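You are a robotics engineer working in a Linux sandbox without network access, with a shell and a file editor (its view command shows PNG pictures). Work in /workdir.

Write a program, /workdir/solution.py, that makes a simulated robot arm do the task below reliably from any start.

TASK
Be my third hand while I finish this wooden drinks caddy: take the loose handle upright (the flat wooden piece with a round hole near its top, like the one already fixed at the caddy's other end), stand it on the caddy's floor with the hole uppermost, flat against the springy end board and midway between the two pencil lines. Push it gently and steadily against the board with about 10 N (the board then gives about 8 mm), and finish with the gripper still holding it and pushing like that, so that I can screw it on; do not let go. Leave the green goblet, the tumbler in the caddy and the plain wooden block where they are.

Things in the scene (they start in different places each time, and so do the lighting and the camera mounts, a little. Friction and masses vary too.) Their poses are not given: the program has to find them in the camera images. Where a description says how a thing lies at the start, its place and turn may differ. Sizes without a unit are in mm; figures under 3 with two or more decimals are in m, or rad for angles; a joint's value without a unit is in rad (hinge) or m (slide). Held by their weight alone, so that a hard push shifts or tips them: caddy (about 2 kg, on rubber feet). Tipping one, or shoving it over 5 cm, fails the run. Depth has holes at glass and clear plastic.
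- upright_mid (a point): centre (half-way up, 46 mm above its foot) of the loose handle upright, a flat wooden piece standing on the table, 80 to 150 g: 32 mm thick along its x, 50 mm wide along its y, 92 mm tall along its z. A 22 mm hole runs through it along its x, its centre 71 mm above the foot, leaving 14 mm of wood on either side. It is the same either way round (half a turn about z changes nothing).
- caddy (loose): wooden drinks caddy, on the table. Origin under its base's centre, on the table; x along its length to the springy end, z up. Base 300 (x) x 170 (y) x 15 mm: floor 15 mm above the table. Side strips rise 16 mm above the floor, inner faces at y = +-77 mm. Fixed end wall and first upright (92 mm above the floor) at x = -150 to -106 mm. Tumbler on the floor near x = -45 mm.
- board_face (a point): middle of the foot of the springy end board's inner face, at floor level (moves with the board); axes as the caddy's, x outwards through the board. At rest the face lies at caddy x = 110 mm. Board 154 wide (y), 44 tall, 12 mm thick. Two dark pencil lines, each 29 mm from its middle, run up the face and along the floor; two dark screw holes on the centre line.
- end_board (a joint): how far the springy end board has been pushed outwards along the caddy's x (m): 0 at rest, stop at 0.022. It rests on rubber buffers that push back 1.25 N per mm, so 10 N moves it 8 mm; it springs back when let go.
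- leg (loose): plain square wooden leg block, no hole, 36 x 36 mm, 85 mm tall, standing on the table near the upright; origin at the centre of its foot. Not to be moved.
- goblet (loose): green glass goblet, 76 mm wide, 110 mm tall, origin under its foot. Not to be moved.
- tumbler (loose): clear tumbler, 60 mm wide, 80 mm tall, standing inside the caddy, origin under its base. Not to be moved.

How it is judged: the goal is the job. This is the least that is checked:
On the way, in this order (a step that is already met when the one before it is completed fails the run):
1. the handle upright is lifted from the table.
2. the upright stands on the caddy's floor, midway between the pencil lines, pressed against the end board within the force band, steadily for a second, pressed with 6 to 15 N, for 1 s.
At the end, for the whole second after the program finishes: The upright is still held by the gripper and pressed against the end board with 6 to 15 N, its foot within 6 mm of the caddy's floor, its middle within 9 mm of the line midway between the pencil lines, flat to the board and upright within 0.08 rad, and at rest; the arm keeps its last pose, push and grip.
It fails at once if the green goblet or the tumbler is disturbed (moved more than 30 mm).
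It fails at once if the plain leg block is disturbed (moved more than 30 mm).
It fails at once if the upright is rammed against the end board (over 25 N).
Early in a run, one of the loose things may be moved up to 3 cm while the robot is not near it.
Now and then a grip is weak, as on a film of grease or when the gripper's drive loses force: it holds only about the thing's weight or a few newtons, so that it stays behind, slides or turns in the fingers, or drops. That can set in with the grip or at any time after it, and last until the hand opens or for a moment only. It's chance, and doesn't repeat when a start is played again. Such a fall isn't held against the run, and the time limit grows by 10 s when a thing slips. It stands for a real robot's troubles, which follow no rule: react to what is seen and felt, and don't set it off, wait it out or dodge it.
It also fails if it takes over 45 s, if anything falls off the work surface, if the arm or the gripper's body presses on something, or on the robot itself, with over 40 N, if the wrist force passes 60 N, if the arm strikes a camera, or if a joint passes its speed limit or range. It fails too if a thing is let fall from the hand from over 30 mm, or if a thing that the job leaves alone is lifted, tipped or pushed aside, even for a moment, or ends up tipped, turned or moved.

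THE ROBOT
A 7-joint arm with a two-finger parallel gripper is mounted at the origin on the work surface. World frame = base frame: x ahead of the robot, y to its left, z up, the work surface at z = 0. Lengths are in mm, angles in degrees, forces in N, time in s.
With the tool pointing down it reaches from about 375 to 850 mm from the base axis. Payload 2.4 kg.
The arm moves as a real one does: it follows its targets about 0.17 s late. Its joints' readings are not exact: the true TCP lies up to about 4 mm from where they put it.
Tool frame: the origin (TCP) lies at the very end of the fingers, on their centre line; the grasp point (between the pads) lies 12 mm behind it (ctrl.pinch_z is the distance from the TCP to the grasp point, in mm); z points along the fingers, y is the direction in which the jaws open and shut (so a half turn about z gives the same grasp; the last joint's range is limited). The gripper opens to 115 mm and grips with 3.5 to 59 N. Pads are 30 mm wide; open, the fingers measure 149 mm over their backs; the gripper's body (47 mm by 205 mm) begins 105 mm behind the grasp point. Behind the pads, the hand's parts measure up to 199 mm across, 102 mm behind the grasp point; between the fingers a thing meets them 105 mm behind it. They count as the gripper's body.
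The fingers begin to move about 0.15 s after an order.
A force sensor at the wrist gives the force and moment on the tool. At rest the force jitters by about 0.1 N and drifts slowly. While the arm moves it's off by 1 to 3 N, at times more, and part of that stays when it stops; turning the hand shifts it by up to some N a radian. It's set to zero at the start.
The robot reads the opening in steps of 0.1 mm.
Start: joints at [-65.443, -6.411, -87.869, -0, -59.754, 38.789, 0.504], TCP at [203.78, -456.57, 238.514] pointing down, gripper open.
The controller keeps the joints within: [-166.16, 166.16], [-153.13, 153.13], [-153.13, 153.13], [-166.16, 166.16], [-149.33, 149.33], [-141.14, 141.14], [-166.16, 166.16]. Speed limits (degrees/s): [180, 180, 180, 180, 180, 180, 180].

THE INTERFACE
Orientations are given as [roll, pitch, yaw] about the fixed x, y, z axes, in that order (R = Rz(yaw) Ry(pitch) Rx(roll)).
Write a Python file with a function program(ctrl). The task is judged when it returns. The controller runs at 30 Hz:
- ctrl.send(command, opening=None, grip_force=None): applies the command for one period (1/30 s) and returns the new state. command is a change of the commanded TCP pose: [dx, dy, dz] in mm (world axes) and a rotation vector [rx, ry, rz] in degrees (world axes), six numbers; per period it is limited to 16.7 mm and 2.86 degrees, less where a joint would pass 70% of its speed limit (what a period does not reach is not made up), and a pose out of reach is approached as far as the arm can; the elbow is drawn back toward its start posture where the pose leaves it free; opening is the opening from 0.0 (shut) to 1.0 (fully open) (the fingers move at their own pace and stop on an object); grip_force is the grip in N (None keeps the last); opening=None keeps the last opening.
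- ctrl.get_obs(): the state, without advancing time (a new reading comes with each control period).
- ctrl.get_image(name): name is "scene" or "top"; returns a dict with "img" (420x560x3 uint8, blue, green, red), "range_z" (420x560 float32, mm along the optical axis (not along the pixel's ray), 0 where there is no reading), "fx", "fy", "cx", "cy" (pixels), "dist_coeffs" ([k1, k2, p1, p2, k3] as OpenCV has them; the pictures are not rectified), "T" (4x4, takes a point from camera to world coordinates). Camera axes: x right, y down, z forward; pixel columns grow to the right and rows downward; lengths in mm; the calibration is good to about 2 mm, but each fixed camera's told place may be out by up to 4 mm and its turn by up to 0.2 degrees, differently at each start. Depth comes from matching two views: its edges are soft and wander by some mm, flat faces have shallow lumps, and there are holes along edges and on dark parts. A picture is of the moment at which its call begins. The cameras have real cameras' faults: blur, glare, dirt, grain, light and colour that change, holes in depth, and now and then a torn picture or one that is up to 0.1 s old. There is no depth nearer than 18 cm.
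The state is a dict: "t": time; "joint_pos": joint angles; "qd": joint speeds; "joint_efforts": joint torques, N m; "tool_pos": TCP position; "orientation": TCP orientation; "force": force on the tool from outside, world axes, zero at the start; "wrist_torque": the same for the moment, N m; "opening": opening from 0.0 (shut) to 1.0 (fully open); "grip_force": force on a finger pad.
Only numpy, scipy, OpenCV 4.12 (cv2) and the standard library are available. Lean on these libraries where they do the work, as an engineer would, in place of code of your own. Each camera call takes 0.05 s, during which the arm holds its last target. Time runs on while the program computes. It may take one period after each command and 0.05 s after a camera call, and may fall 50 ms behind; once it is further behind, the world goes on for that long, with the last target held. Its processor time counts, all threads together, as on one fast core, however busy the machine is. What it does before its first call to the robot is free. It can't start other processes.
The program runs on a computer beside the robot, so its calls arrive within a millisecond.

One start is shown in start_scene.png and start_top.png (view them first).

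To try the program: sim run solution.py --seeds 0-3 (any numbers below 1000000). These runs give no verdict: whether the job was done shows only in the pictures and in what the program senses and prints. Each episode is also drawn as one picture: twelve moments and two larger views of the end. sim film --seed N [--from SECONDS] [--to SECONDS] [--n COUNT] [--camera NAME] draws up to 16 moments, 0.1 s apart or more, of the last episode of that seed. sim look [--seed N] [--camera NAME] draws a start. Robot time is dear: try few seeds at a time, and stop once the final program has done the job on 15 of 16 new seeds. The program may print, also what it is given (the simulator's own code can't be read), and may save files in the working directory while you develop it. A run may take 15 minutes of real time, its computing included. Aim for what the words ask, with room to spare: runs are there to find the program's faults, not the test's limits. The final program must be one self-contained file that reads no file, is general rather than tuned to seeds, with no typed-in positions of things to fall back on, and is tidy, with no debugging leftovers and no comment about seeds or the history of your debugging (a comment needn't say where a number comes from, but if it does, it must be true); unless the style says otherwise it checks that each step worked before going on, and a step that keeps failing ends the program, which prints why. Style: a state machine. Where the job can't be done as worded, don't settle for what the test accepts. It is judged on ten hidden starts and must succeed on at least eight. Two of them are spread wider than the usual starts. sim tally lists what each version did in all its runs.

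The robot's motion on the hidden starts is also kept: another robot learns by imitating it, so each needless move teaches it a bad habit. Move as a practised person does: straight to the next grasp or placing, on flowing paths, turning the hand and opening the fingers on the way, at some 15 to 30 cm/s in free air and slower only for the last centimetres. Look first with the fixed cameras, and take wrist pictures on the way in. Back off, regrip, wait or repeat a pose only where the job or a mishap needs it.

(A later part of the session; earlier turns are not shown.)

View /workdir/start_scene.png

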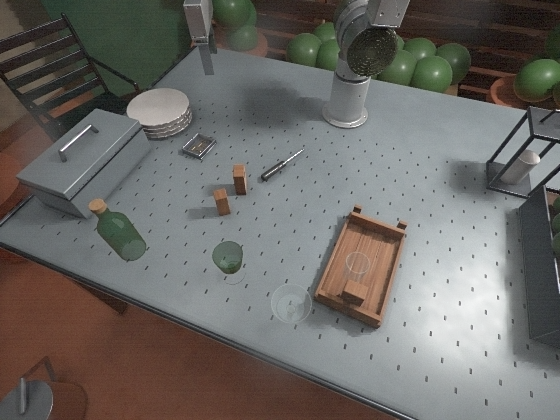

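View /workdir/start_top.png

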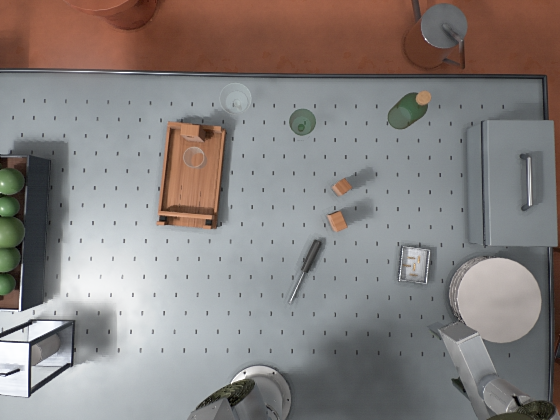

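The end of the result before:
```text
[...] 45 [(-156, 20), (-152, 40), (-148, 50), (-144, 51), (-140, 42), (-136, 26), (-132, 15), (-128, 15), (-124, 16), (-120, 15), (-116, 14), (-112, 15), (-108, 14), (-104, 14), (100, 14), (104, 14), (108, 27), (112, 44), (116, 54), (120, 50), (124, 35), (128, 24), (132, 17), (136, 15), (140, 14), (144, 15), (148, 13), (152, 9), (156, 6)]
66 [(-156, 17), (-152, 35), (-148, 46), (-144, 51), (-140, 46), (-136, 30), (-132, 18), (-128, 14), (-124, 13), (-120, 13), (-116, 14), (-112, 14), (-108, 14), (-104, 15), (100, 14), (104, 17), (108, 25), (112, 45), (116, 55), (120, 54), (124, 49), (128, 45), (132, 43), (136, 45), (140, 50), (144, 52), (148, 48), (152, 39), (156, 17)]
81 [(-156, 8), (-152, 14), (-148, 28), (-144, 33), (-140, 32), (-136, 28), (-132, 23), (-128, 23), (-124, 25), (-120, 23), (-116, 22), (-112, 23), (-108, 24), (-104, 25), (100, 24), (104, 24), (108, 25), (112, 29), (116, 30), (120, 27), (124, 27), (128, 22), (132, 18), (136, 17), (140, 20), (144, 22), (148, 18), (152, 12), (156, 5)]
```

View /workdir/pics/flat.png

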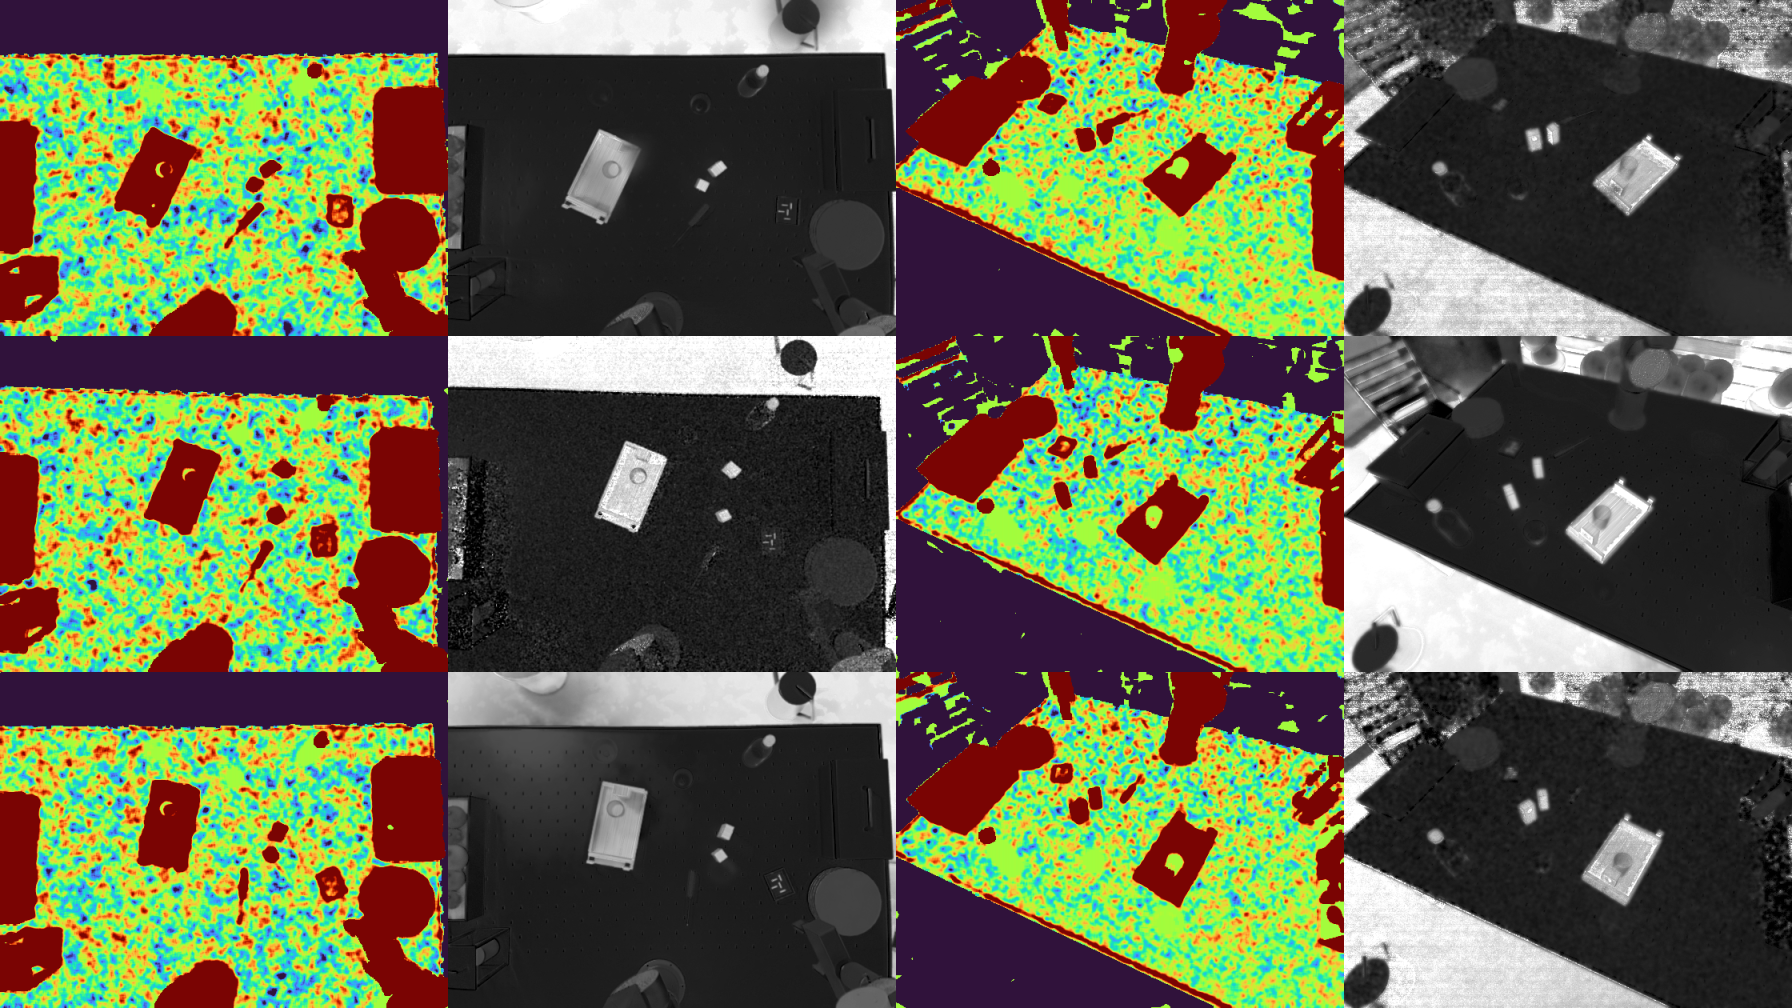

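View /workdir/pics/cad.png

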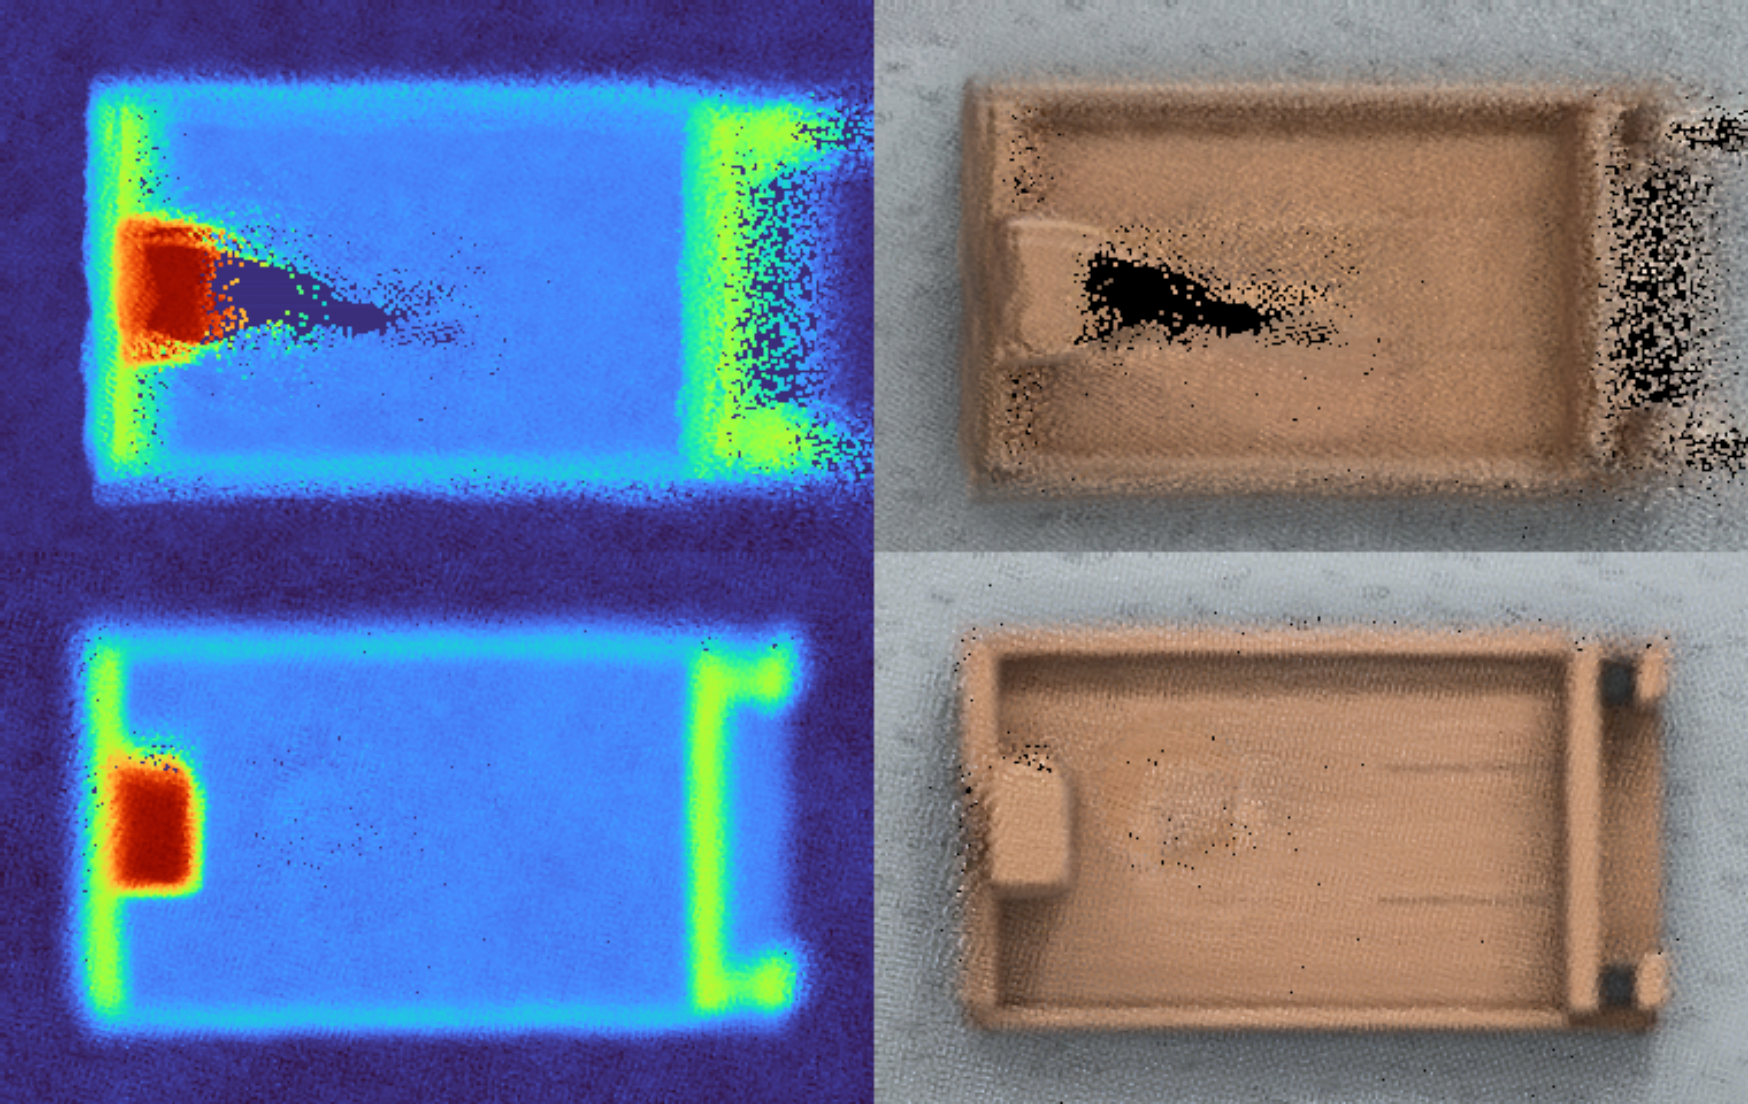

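```bash
cd /workdir; cat > dev/percep.py <<'E'
import itertools
from dataclasses import dataclass

import cv2
import numpy as np
from scipy.optimize import least_squares
from scipy.spatial.transform import Rotation

UP = np.array([0.0, 0.0, 1.0])
THICK, WIDTH, TALL = 32.0, 50.0, 92.0
FLOOR, BOARD_X = 15.0, 110.0

def boxes(*spans):
    return np.array(spans, float).reshape(-1, 3, 2)

UPRIGHT = boxes((-16, 16, -25, 25, -46, 46))
LEG = boxes((-18, 18, -18, 18, -42.5, 42.5))
CADDY = boxes((-150, 150, -85, 85, 0, 15),
              (-150, 110, -85, -77, 15, 31), (-150, 110, 77, 85, 15, 31),
              (-150, -138, -77, 77, 15, 59), (-138, -106, -25, 25, 15, 107),
              (110, 122, -77, 77, 15, 59),
              (140, 150, -77, -55, 15, 59), (140, 150, 55, 77, 15, 59))

def turn(v):
    return cv2.Rodrigues(np.asarray(v, float))[0]

@dataclass
class Pose:
    p: np.ndarray
    R: np.ndarray
    @staticmethod
    def level(x, y, z, yaw):
        return Pose(np.array([x, y, z], float), turn(UP * yaw))
    @property
    def yaw(self):
        return np.arctan2(self.R[1, 0], self.R[0, 0])
    def world(self, q):
        return np.asarray(q) @ self.R.T + self.p
    def local(self, q):
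        return (np.asarray(q) - self.p) @ self.R

CORNERS = np.array(list(itertools.product((0, 1), repeat=3)))
def corners(shape):
    return shape[:, np.arange(3), CORNERS]

def distance(shape, pose, points):
    q = np.abs(pose.local(points)[:, None] - shape.mean(2)) - np.diff(shape)[..., 0] / 2
    return (np.linalg.norm(np.maximum(q, 0), axis=2) + np.minimum(q.max(2), 0)).min(1)

def disc(r):
    return cv2.getStructuringElement(cv2.MORPH_ELLIPSE, (2 * r + 1, 2 * r + 1))
def grow(m, r):
    return cv2.dilate(m.view(np.uint8), disc(r)).view(bool)
def shrink(m, r):
    return cv2.erode(m.view(np.uint8), disc(r)).view(bool)

def redness(img):
    b, g, r = cv2.split(img.astype(np.float32))
    return (r - b) / (r + g + b + 30)

class Camera:
    def __init__(self, f):
        h, w = f["range_z"].shape
        self.K = np.array([[f["fx"], 0, f["cx"]], [0, f["fy"], f["cy"]], [0, 0, 1]])
        self.dist = np.asarray(f["dist_coeffs"], float)
        self.focal = f["fx"]
        g = np.stack(np.meshgrid(np.arange(w // 2) * 2 + .5, np.arange(h // 2) * 2 + .5), -1)
        n = cv2.undistortPoints(g.reshape(-1, 1, 2), self.K, self.dist).reshape(g.shape)
        self.uv = cv2.resize(n, (w, h)).astype(np.float32)
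        rays = np.dstack([self.uv, np.ones((h, w), np.float32)])
        self.pose = Pose(f["T"][:3, 3].copy(), f["T"][:3, :3].copy())
        d = f["range_z"][::3, ::3]
        q = self.pose.world(rays[::3, ::3] * d[..., None])
        table = (d > 0) & (np.abs(q[..., 2]) < 12) & (q[..., 0] > 100) & (q[..., 0] < 850) & (np.abs(q[..., 1]) < 600)
        q = q[table]
        A = np.c_[q[:, :2] - self.pose.p[:2], np.ones(len(q))]
        c = np.linalg.lstsq(A, q[:, 2], rcond=None)[0]
        k = np.abs(A @ c - q[:, 2]) < 7
        c = np.linalg.lstsq(A[k], q[k, 2], rcond=None)[0]
        self.pose = Pose(self.pose.p - UP * c[2], turn([-c[1], c[0], 0]) @ self.pose.R)
        self.rays = (rays.reshape(-1, 3) @ self.pose.R.T.astype(np.float32)).reshape(h, w, 3)
        self.table = table
    def pixels(self, points):
        return cv2.projectPoints(self.pose.local(points).reshape(-1, 3), np.zeros(3), np.zeros(3), self.K, self.dist)[0][:, 0]
    def outline(self, shape, pose, uv):
        q = self.pose.local(pose.world(corners(shape)))
        out = np.full(len(uv), np.inf)
        for c in q[..., :2] / q[..., 2:]:
            hull = c[cv2.convexHull(c.astype(np.float32), returnPoints=False)[:, 0]]
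            e = np.roll(hull, -1, 0) - hull
            n = np.c_[e[:, 1], -e[:, 0]] / (np.hypot(*e.T)[:, None] + 1e-12)
            out = np.minimum(out, (n @ uv.T - (n * hull).sum(1)[:, None]).max(0))
        return out * self.focal

class View:
    def __init__(self, cam, f):
        self.cam, self.img, self.depth = cam, f["img"], f["range_z"]
        self.points = cam.rays * self.depth[..., None] + cam.pose.p.astype(np.float32)
        red = redness(self.img)
        self.red = red - np.median(red[::3, ::3][cam.table])
        self.wood = cv2.blur(self.red, (3, 3)) > 0.08
        self.seen = self.depth > 0

class Evidence:
    def __init__(self, view, shape, pose, others, slack):
        cam = self.cam = view.cam
        self.shape = shape
        c = pose.world(corners(shape)).reshape(-1, 3)
        px = cam.pixels(c)
        lo = np.maximum(px.min(0) - slack - 4, 0).astype(int); hi = np.maximum(px.max(0) + slack + 5, lo + 1).astype(int)
        roi = np.s_[lo[1]:hi[1], lo[0]:hi[0]]
        uv, red, wood, seen, depth, points = (a[roi] for a in (cam.uv, view.red, view.wood, view.seen, view.depth, view.points))
        size = red.shape
        edge = cam.outline(shape, pose, uv.reshape(-1, 2)).reshape(size)
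        hidden = grow(seen & (depth < cam.pose.local(c)[:, 2].min() - 40), 2) | grow(shrink(~seen & ~wood, 2), 4)
        shared = np.zeros(size, bool)
        for s, p in others:
            shared |= cam.outline(s, p, uv.reshape(-1, 2)).reshape(size) < 2
        core = shrink(wood, 2) & (edge < 0) & ~hidden
        level = np.median(red[core]) if core.any() else 0.18
        band = (np.abs(edge) < slack) & ~hidden & ~shared
        self.uv, self.cover = uv[band], np.clip(red[band] / level, 0, 1)
        q = points[core & seen]
        q = q[::len(q) // 400 + 1]
        d = distance(shape, pose, q)
        keep = np.abs(d) < 4 * slack
        for s, p in others:
            keep &= distance(s, p, q) > d
        self.points = q[keep]
    def residuals(self, pose, wd=1):
        cover = 0.5 - 0.5 * np.tanh(self.cam.outline(self.shape, pose, self.uv) / 1.1)
        return np.r_[(cover - self.cover) / 0.25, distance(self.shape, pose, self.points) / 8*wd]

def fit(views, shape, pose, others=(), free=(0, 1, 5), slacks=(5, 3),wd=1):
    free = list(free)
    scale = np.r_[1, 1, 1, np.full(3, 1 / np.abs(shape).max())]
    for slack in slacks:
        ev = [Evidence(v, shape, pose, others, slack) for v in views]
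        def moved(x, pose=pose):
            d = np.zeros(6); d[free] = x; d *= scale
            return Pose(pose.p + d[:3], turn(d[3:]) @ pose.R)
        def res(x):
            p = moved(x)
            return np.concatenate([e.residuals(p,wd) for e in ev] + [x / 30])
        r = least_squares(res, np.zeros(len(free)), loss="soft_l1", x_scale=5.0, ftol=1e-3, max_nfev=8)
        pose = moved(r.x)
    return pose, np.sqrt(np.mean(r.fun ** 2))

def wood_blobs(view):
    x, y, z = np.moveaxis(view.points, 2, 0)
    m = view.wood & view.seen & (z > 9) & (z < 125) & (x > 150) & (x < 900) & (np.abs(y) < 600)
    n, lab, st, _ = cv2.connectedComponentsWithStats(m.view(np.uint8))
    return [view.points[lab == i] for i in np.argsort(-st[:, 4]) if i and st[i, 4] > 50]

def rect(q):
    (x, y), (a, b), ang = cv2.minAreaRect(np.ascontiguousarray(q[:, :2], np.float32))
    return x, y, max(a, b), min(a, b), np.radians(ang + (90 if a < b else 0))
E
cat > dev/t1.py <<'E'
import sys,pickle,time;sys.path.insert(0,'dev')
from percep import *
np.set_printoptions(precision=1,suppress=True)
def S(p):return '%7.1f %7.1f %6.1f'%(p.p[0],p.p[1],np.degrees(p.yaw)%180)
for s in range(8):
    d=pickle.load(open('data/s%d.pkl'%s,'rb'));t=time.process_time()
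    cams={n:Camera(d[n][0]) for n in('top','scene')};t1=time.process_time()
    V={n:[View(cams[n],f) for f in d[n]] for n in cams};t2=time.process_time()
    B=wood_blobs(V['top'][0]);print('seed',s,len(B),round(t1-t,3),round((t2-t1)/6,3))
    x,y,a,b,yaw=rect(B[0]);c=Pose.level(x,y,0,yaw)
    if c.local(B[0][B[0][:,2]>85])[:,0].mean()>0:c=Pose.level(x,y,0,yaw+np.pi)
    items=[('caddy',CADDY,c)]
    for q in B[1:]:
        h=np.percentile(q[:,2],75);x,y,a,b,yaw=rect(q[q[:,2]>h-15]);print('  blob',len(q),round(h),round(a),round(b))
        items.append(('up',UPRIGHT,Pose.level(x,y,46,yaw+np.pi/2)) if h>88 else ('leg',LEG,Pose.level(x,y,42.5,yaw)))
    for nm,sh,p in items:
        oth=[(b,c) for a,b,c in items if c is not p]
        t=time.process_time();r=[fit([V[n][k]],sh,p,oth) for n in cams for k in(0,1)];t=(time.process_time()-t)/4
        print('  %5s'%nm,' | '.join(S(a)+' %.2f'%b for a,b in r),' diff',r[0][0].p[:2]-r[2][0].p[:2],'%.3f'%t)
        if nm!='caddy':
            sh2,z=(LEG,42.5) if nm=='up' else (UPRIGHT,46)
            print('      wrong',[round(min(fit([V[n][0]],sh2,Pose.level(*p.p[:2],z,p.yaw+k),oth)[1] for k in(0,1.57)),2) for n in cams])
E
OMP_NUM_THREADS=1 OPENBLAS_NUM_THREADS=1 python3 dev/t1.py
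```

```text
seed 0 4 0.027 0.004
  blob 227 91 47 25
  blob 155 83 33 30
  blob 133 16 45 35
  caddy   505.7   198.6  155.0 0.57 |   505.7   198.6  155.1 0.57 |   498.1   194.2  154.8 0.70 |   498.3   194.0  154.8 0.70  diff [7.6 4.3] 0.028
     up   528.9  -218.0   37.0 0.46 |   528.9  -218.0   37.1 0.47 |   524.0  -218.3   38.4 0.43 |   523.9  -218.7   38.8 0.40  diff [4.9 0.2] 0.007
      wrong [np.float64(0.98), np.float64(1.16)]
    leg   470.5  -162.7   64.3 0.54 |   470.6  -162.7   64.2 0.55 |   465.6  -163.3   59.4 0.49 |   465.6  -163.6   55.1 0.51  diff [4.9 0.6] 0.007
      wrong [np.float64(1.28), np.float64(0.92)]
    leg   523.4   143.1   10.5 0.69 |   544.0   143.7  176.7 0.73 |   534.5   159.4  168.5 0.08 |   536.0   157.9  164.7 0.17  diff [-11.1 -16.3] 0.009
      wrong [np.float64(0.69), np.float64(0.09)]
seed 1 4 0.024 0.004
  blob 332 92 50 35
  blob 185 85 37 34
  blob 125 20 38 38
  caddy   555.9   167.1   23.1 0.30 |   555.9   167.1   23.1 0.30 |   558.5   163.6   23.0 0.55 |   558.5   163.6   23.0 0.56  diff [-2.6  3.6] 0.028
     up   493.4  -373.1  125.3 0.63 |   493.5  -373.2  125.4 0.63 |   496.4  -372.8  124.7 0.44 |   496.0  -373.2  124.6 0.46  diff [-3.  -0.3] 0.007
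      wrong [np.float64(1.11), np.float64(0.8)]
    leg   635.8  -189.7  175.6 0.72 |   635.8  -189.7  175.6 0.72 |   637.4  -189.9    6.2 0.48 |   637.6  -189.9    7.8 0.46  diff [-1.6  0.2] 0.009
      wrong [np.float64(1.33), np.float64(0.75)]
    leg   596.5   181.8   23.6 0.67 |   597.0   179.2   18.4 0.60 |   603.2   195.6   39.8 0.08 |   601.6   196.5   15.6 0.18  diff [ -6.8 -13.8] 0.008
      wrong [np.float64(0.62), np.float64(0.34)]
seed 2 4 0.018 0.003
  blob 277 91 50 32
  blob 226 83 36 34
  blob 150 16 45 37
  caddy   591.8    99.0  158.9 0.37 |   591.7    98.9  159.0 0.37 |   587.1    97.1  158.9 0.60 |   587.0    97.1  158.9 0.60  diff [4.7 1.9] 0.028
     up   658.5  -272.1  139.8 0.32 |   658.6  -272.2  140.2 0.38 |   654.9  -272.1  138.7 0.42 |   655.1  -271.8  138.8 0.40  diff [ 3.7 -0. ] 0.007
      wrong [np.float64(1.07), np.float64(0.84)]
    leg   489.8  -243.9  116.0 0.51 |   489.8  -243.9  117.3 0.49 |   486.1  -244.4  121.0 0.46 |   487.1  -243.6  120.7 0.45  diff [3.7 0.5] 0.007
      wrong [np.float64(1.2), np.float64(0.96)]
    leg   619.4    75.7  143.2 0.88 |   627.4    61.9  135.4 0.87 |   633.4    71.6  156.3 0.39 |   638.4    69.2  157.3 0.51  diff [-14.    4.1] 0.009
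      wrong [np.float64(0.83), np.float64(0.29)]
seed 3 4 0.018 0.003
  blob 230 91 48 28
  blob 192 83 36 33
  blob 153 20 45 38
  caddy   578.0    54.6    4.1 0.34 |   578.0    54.6    4.1 0.35 |   574.7    54.3    4.2 0.68 |   574.6    54.3    4.2 0.68  diff [3.3 0.3] 0.025
     up   585.0  -247.8   51.2 0.64 |   585.2  -247.9   51.5 0.62 |   582.7  -244.9   49.9 0.46 |   583.1  -244.7   49.2 0.44  diff [ 2.3 -2.9] 0.007
      wrong [np.float64(0.91), np.float64(0.82)]
    leg   453.2  -268.9   50.6 0.52 |   453.2  -268.9   50.2 0.52 |   452.5  -265.9   39.0 0.48 |   452.6  -265.8   39.0 0.48  diff [ 0.7 -3. ] 0.007
      wrong [np.float64(1.23), np.float64(0.95)]
    leg   639.3    64.8  119.7 0.77 |   646.7    67.5  122.8 0.80 |   646.6    69.9  130.3 0.09 |   643.3    69.5  117.9 0.03  diff [-7.3 -5.1] 0.008
      wrong [np.float64(0.63), np.float64(0.18)]
seed 4 4 0.019 0.003
  blob 290 93 52 30
  blob 178 85 35 31
  blob 103 16 38 34
  caddy   515.9   238.0  158.2 0.51 |   515.9   238.0  158.2 0.50 |   508.6   236.7  158.3 0.73 |   508.7   236.7  158.3 0.73  diff [7.2 1.3] 0.029
     up   474.0  -283.8   55.2 0.48 |   474.0  -283.8   55.2 0.48 |   471.9  -283.7   52.8 0.44 |   471.9  -283.7   51.7 0.44  diff [ 2.2 -0. ] 0.007
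      wrong [np.float64(1.09), np.float64(0.83)]
    leg   647.2  -228.1  165.7 0.71 |   647.3  -228.1  165.7 0.71 |   645.1  -227.2  153.4 0.58 |   645.0  -227.4  155.2 0.58  diff [ 2.1 -0.9] 0.007
      wrong [np.float64(1.31), np.float64(1.01)]
    leg   539.9   248.5   22.8 0.60 |   556.0   215.1   21.7 0.52 |   567.9   228.4   39.2 0.28 |   565.4   229.8   33.4 0.31  diff [-28.   20.1] 0.009
      wrong [np.float64(0.6), np.float64(0.29)]
seed 5 4 0.019 0.003
  blob 228 89 44 30
  blob 180 85 33 29
  blob 134 18 39 38
  caddy   575.9   151.9  168.8 0.43 |   575.9   151.9  168.8 0.42 |   575.7   150.8  169.2 0.58 |   575.9   150.6  169.1 0.59  diff [0.2 1.1] 0.027
     up   546.9  -246.7   66.2 0.61 |   546.8  -246.7   66.3 0.59 |   548.1  -244.7   64.1 0.47 |   548.1  -244.9   63.1 0.46  diff [-1.2 -2. ] 0.007
      wrong [np.float64(0.94), np.float64(0.96)]
    leg   462.3  -222.1   38.0 0.68 |   462.3  -222.1   37.8 0.68 |   466.4  -221.5   36.7 0.45 |   466.7  -221.5   36.5 0.46  diff [-4.1 -0.6] 0.007
      wrong [np.float64(1.24), np.float64(0.89)]
    leg   624.1   144.7  104.5 0.72 |   626.4   139.0   83.1 0.66 |   634.3   150.8   99.8 0.00 |   634.3   150.8   96.8 0.13  diff [-10.2  -6.2] 0.008
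      wrong [np.float64(0.72), np.float64(0.1)]
seed 6 4 0.018 0.003
  blob 239 85 35 35
  blob 189 91 44 24
  blob 102 18 45 25
  caddy   492.0   181.2  173.7 0.43 |   492.1   181.3  173.7 0.44 |   490.6   178.7  173.5 0.68 |   490.9   178.7  173.5 0.66  diff [1.5 2.5] 0.028
    leg   483.1  -325.4   21.2 0.39 |   482.8  -325.5   19.7 0.42 |   483.2  -330.7   29.7 0.55 |   483.5  -330.8   31.8 0.56  diff [-0.1  5.3] 0.008
      wrong [np.float64(1.14), np.float64(0.94)]
     up   672.5  -105.2   80.1 0.42 |   672.6  -105.3   80.7 0.42 |   673.2  -107.9   80.5 0.39 |   673.3  -107.9   79.6 0.38  diff [-0.6  2.7] 0.007
      wrong [np.float64(0.9), np.float64(1.0)]
    leg   525.7   188.7  169.2 0.46 |   532.5   153.7  162.3 0.61 |   524.9   167.7  177.1 0.00 |   524.9   167.7  177.1 0.00  diff [ 0.8 21. ] 0.006
      wrong [np.float64(0.58), np.float64(0.0)]
seed 7 4 0.018 0.003
  blob 203 90 47 25
  blob 202 84 34 31
  blob 141 19 40 36
  caddy   568.4   158.4  166.0 0.38 |   568.4   158.4  166.0 0.39 |   570.9   158.5  165.5 0.74 |   570.8   158.5  165.5 0.74  diff [-2.5 -0.1] 0.022
     up   511.8  -203.5    9.7 0.48 |   511.8  -203.5    9.6 0.48 |   513.5  -201.4   10.8 0.48 |   513.5  -201.4   10.6 0.49  diff [-1.6 -2. ] 0.007
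      wrong [np.float64(0.89), np.float64(0.9)]
    leg   626.0  -266.8  114.7 0.56 |   626.0  -266.8  114.7 0.58 |   627.8  -265.6  119.7 0.54 |   628.2  -265.3  119.8 0.54  diff [-1.9 -1.2] 0.007
      wrong [np.float64(1.25), np.float64(1.03)]
    leg   613.0   122.3    2.2 0.77 |   612.9   121.8    2.4 0.80 |   613.2   122.2    1.5 0.00 |   614.7   122.2    3.0 0.02  diff [-0.2  0.2] 0.005
      wrong [np.float64(0.7), np.float64(0.0)]
```

```bash
cd /workdir; sed -e 's/sh,p,oth) for n in cams/sh,p,oth,wd=0.2) for n in cams/; s/for q in B\[1:\]/for q in B[1:3]/' dev/t1.py > dev/t1b.py; OMP_NUM_THREADS=1 python3 dev/t1b.py | grep -v -e wrong -e blob
cat dev/percep.py > dev/probe.py; cat >> dev/probe.py <<'E'

import pickle,time
def program(ctrl):
    log=[];frames=[]
    F={n:ctrl.get_image(n) for n in('top','scene')}
    frames.append(('start',ctrl.get_obs(),F))
    cams={n:Camera(F[n]) for n in F};V=[View(cams[n],F[n]) for n in F]
    B=wood_blobs(V[0]);x,y,a,b,yaw=rect(B[0]);c=Pose.level(x,y,0,yaw)
    if c.local(B[0][B[0][:,2]>85])[:,0].mean()>0:c=Pose.level(x,y,0,yaw+np.pi)
    c=fit(V,CADDY,c,wd=.3)[0]
    for q in B[1:3]:
        h=np.percentile(q[:,2],75);x,y,a,b,yaw=rect(q[q[:,2]>h-15])
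        if h>88:u=fit(V,UPRIGHT,Pose.level(x,y,46,yaw+np.pi/2),wd=.3)[0]
    def tool(yaw):return turn(UP*yaw)@np.diag([1.,-1,-1])
    cur=[np.array([203.78,-456.57,238.514]),np.radians(114.06)]
    def send(p,yaw,tag,**k):
        o=ctrl.send(np.r_[p-cur[0],0,0,np.degrees(yaw-cur[1])],**k);cur[:]=[p,yaw];log.append((tag,p.copy(),yaw,o));return o
    def move(p,yaw,T,tag,**k):
        p0,y0=cur;n=int(T*30)
        for i in range(1,n+1):
            s=i/n;s=s*s*(3-2*s);send(p0+(np.array(p)-p0)*s,y0+(yaw-y0)*s,tag,**k)
    def wait(T,tag,**k):move(cur[0],cur[1],T,tag,**k)
    def snap(tag):frames.append((tag,ctrl.get_obs(),{n:ctrl.get_image(n) for n in F}))
    wait(.5,'w0')
    yw=(u.yaw+np.pi/2)%np.pi
    move([*u.p[:2],140],yw,2.4,'go',opening=.55);wait(.8,'w1');snap('hover')
    V=[View(cams[n],frames[-1][2][n]) for n in F];u2=fit(V,UPRIGHT,u,wd=.3,slacks=(9,5,3))[0];print(u.p,u2.p);u=u2
    move([*u.p[:2],54],yw,1,'down');wait(.5,'w2');snap('low')
    wait(1,'close',opening=0,grip_force=45);snap('closed')
    move([*u.p[:2],150],yw,1,'lift');wait(.6,'w3');snap('lifted')
    y2=(c.yaw+np.pi/2)%np.pi
    move(c.world([78,0,150]),y2,2.2,'carry');wait(.6,'w4');snap('over')
    move(c.world([78,0,80]),y2,1,'lower');wait(.6,'w5');snap('lowered')
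    f0=ctrl.get_obs()['force']
    for i in range(90):
        if send(cur[0]-UP*.3,y2,'touch')['force'][2]-f0[2]>3:break
    wait(.6,'w6');move(cur[0]+UP*2.5,y2,.3,'unload');wait(.5,'w7');f0=ctrl.get_obs()['force']
    for i in range(150):
        if (f0-send(cur[0]+c.R[:,0]*.4,y2,'push')['force'])@c.R[:,0]>8:break
    wait(2,'hold');snap('end')
    pickle.dump(dict(log=log,frames=frames,c=(c.p,c.R),u=(u.p,u.R)),open('/workdir/data/p_%d.pkl'%c.p[0],'wb'))
E
sim run dev/probe.py --seeds 3-4; ls data pics
```

```text
seed 0 4 0.024 0.004
  caddy   505.7   198.6  155.0 0.55 |   505.7   198.6  155.0 0.55 |   498.0   194.3  154.8 0.68 |   498.2   194.0  154.8 0.69  diff [7.7 4.3] 0.030
     up   528.9  -218.0   37.1 0.42 |   528.9  -218.0   37.1 0.42 |   524.3  -218.0   39.1 0.37 |   524.1  -218.5   39.0 0.35  diff [4.6 0. ] 0.007
    leg   470.6  -162.7   64.3 0.49 |   470.6  -162.7   64.3 0.49 |   466.0  -163.5   56.9 0.45 |   465.6  -163.8   53.5 0.48  diff [4.6 0.8] 0.007
seed 1 4 0.022 0.004
  caddy   555.9   167.1   23.1 0.26 |   555.9   167.1   23.1 0.26 |   558.4   163.6   23.0 0.54 |   558.4   163.6   23.0 0.55  diff [-2.5  3.6] 0.029
     up   493.4  -373.1  125.5 0.61 |   493.5  -373.1  125.5 0.60 |   496.3  -372.8  124.8 0.41 |   496.3  -372.8  124.8 0.41  diff [-2.9 -0.2] 0.007
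    leg   635.7  -189.6  175.5 0.70 |   635.7  -189.6  175.5 0.70 |   638.1  -189.5   10.2 0.43 |   638.2  -189.5    9.0 0.43  diff [-2.4 -0.1] 0.010
seed 2 4 0.02 0.003
  caddy   591.8    99.0  158.9 0.34 |   591.7    98.9  159.0 0.34 |   587.1    97.1  158.9 0.59 |   587.0    97.1  158.9 0.59  diff [4.7 1.9] 0.030
     up   658.5  -272.1  139.6 0.26 |   658.5  -272.0  140.1 0.29 |   655.3  -271.6  138.8 0.38 |   655.3  -271.6  138.8 0.38  diff [ 3.2 -0.5] 0.007
    leg   489.7  -243.8  116.1 0.48 |   489.8  -243.9  117.3 0.45 |   487.0  -243.7  121.1 0.43 |   487.0  -243.7  121.1 0.43  diff [ 2.8 -0.1] 0.007
seed 3 4 0.018 0.003
  caddy   578.0    54.6    4.1 0.31 |   578.0    54.6    4.1 0.31 |   574.6    54.3    4.2 0.67 |   574.6    54.3    4.2 0.67  diff [3.4 0.3] 0.026
     up   585.1  -247.8   51.3 0.60 |   585.2  -247.9   51.3 0.60 |   583.6  -244.2   48.9 0.39 |   583.2  -244.5   47.5 0.39  diff [ 1.5 -3.6] 0.007
    leg   453.3  -268.9   50.4 0.49 |   453.2  -268.9   50.2 0.49 |   452.4  -266.0   38.9 0.45 |   452.3  -266.0   38.8 0.45  diff [ 0.9 -2.9] 0.007
seed 4 4 0.019 0.004
  caddy   515.9   238.0  158.2 0.48 |   515.9   238.0  158.2 0.48 |   508.5   236.7  158.3 0.72 |   508.5   236.7  158.3 0.72  diff [7.4 1.3] 0.030
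     up   474.0  -283.8   55.2 0.43 |   474.0  -283.9   55.2 0.44 |   471.8  -283.8   50.4 0.36 |   471.8  -283.8   50.4 0.35  diff [2.2 0. ] 0.008
    leg   647.3  -228.0  167.7 0.68 |   647.2  -228.1  165.7 0.69 |   644.8  -227.5  152.1 0.55 |   644.8  -227.5  152.2 0.55  diff [ 2.5 -0.5] 0.007
seed 5 4 0.019 0.003
  caddy   575.9   151.9  168.8 0.40 |   575.9   151.9  168.8 0.40 |   575.7   150.8  169.2 0.57 |   575.9   150.6  169.1 0.58  diff [0.2 1.1] 0.027
     up   546.8  -246.6   66.1 0.55 |   546.8  -246.5   66.1 0.54 |   547.9  -244.8   63.6 0.43 |   548.1  -244.8   63.5 0.43  diff [-1.1 -1.8] 0.007
    leg   462.2  -222.1   37.9 0.65 |   462.2  -222.1   37.9 0.65 |   466.5  -221.4   36.7 0.42 |   466.9  -221.4   36.7 0.43  diff [-4.3 -0.6] 0.007
seed 6 4 0.018 0.003
  caddy   492.0   181.2  173.7 0.40 |   492.2   181.3  173.7 0.42 |   490.4   178.7  173.5 0.66 |   490.9   178.7  173.5 0.65  diff [1.6 2.5] 0.028
    leg   483.1  -325.3   21.2 0.35 |   482.7  -325.4   19.7 0.38 |   482.5  -331.2   29.8 0.51 |   482.9  -331.2   32.2 0.51  diff [0.5 5.8] 0.008
     up   672.5  -105.2   80.1 0.36 |   672.6  -105.3   80.6 0.36 |   672.9  -108.1   80.5 0.37 |   673.1  -108.0   79.4 0.35  diff [-0.3  2.9] 0.007
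seed 7 4 0.017 0.003
  caddy   568.4   158.4  166.0 0.36 |   568.4   158.4  166.0 0.36 |   570.8   158.5  165.5 0.73 |   570.8   158.6  165.5 0.73  diff [-2.5 -0.2] 0.022
     up   511.8  -203.5    9.7 0.43 |   511.8  -203.5    9.6 0.43 |   513.2  -201.6   12.3 0.43 |   513.2  -201.6   12.4 0.43  diff [-1.4 -1.9] 0.008
    leg   625.8  -266.6  114.5 0.53 |   625.8  -266.6  114.6 0.53 |   628.0  -265.4  120.0 0.52 |   628.1  -265.4  120.0 0.52  diff [-2.2 -1.2] 0.006
seed 3: ran (21.47 s, 0.11 s of it while the program computed)
  peaks (forces smoothed over 0.04 s; joint_speed as a share of its limit): {'wrist_N': 11.61, 'joint_speed': 0.28}
  printed:
    [ 584.03717267 -245.45622976   46.        ] [ 604.66644121 -251.94515882   46.        ]
seed 4: ran (21.45 s, 0.12 s of it while the program computed)
  peaks (forces smoothed over 0.04 s; joint_speed as a share of its limit): {'wrist_N': 9.43, 'joint_speed': 0.54}
  printed:
    [ 473.66153964 -283.29672319   46.        ] [ 490.3658083  -292.50419962   46.        ]
seed 3 drawn, picture: /workdir/pics/film_10_3.png
seed 4 drawn, picture: /workdir/pics/film_10_4.png
2 run
data:
p_514.pkl
p_577.pkl
s0.pkl
s1.pkl
s2.pkl
s3.pkl
s4.pkl
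s5.pkl
s6.pkl
s7.pkl

pics:
all_scene.png
all_top.png
cad.png
film_10_3.png
film_10_4.png
flat.png
z0.png
z3.png
```

View /workdir/pics/film_10_3.png

```bash
cd /workdir; cat > dev/l1.py <<'E'
import sys,pickle;sys.path.insert(0,'dev')
from percep import *
np.set_printoptions(precision=1,suppress=True,linewidth=200)
for fn in sys.argv[1:]:
    d=pickle.load(open(fn,'rb'));R=d['c'][1];print(fn)
    L=d['log']
    for i,(tag,p,yaw,o) in enumerate(L):
        last=i+1==len(L) or L[i+1][0]!=tag
        if last or i%(3 if tag in('touch','close','w6') else 8)==0:
            print('%-6s %5.2f'%(tag,o['t']),'cmd',p,'err',o['tool_pos']-p,'ori',o['orientation']-[0,0,np.degrees(yaw)],'F',o['force']@R,'op %.1f g %.1f'%(o['opening']*115,o['grip_force']))
    cams={n:Camera(f) for n,f in d['frames'][0][2].items()}
    rows=[]
    for n in cams:
        r=[];r2=[]
        for tag,o,F in d['frames'][1:]:
            if tag in('low','over'):continue
            u,v=cams[n].pixels(o['tool_pos'])[0].astype(int);V=View(cams[n],F[n])
            z=cv2.applyColorMap(np.clip((V.points[...,2]+10)*1.2,0,255).astype(np.uint8),cv2.COLORMAP_TURBO);z[~V.seen]=0
            r.append(cv2.resize(F[n]['img'][v-45:v+35,u-40:u+40],None,fx=4.5,fy=4.5,interpolation=cv2.INTER_CUBIC));r2.append(cv2.resize(z[v-45:v+35,u-40:u+40],None,fx=4.5,fy=4.5,interpolation=0))
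        rows+=[np.hstack(r),np.hstack(r2)]
    cv2.imwrite('pics/'+fn[5:-4]+'.png',np.vstack(rows))
E
python3 dev/l1.py data/p_577.pkl data/p_514.pkl
```

View /workdir/pics/p_577.png

View /workdir/pics/p_514.png

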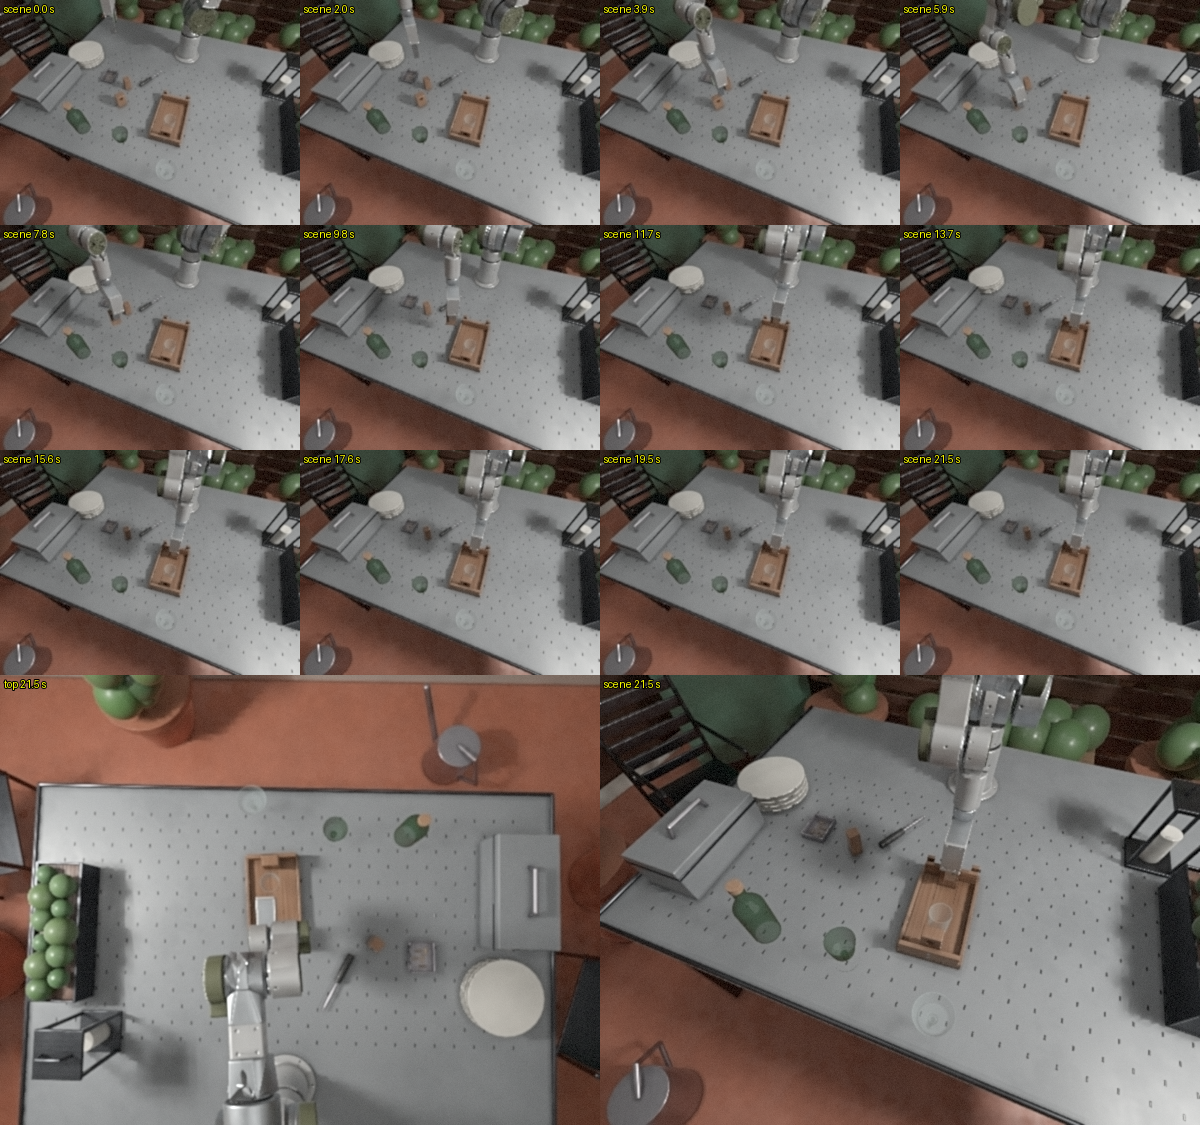

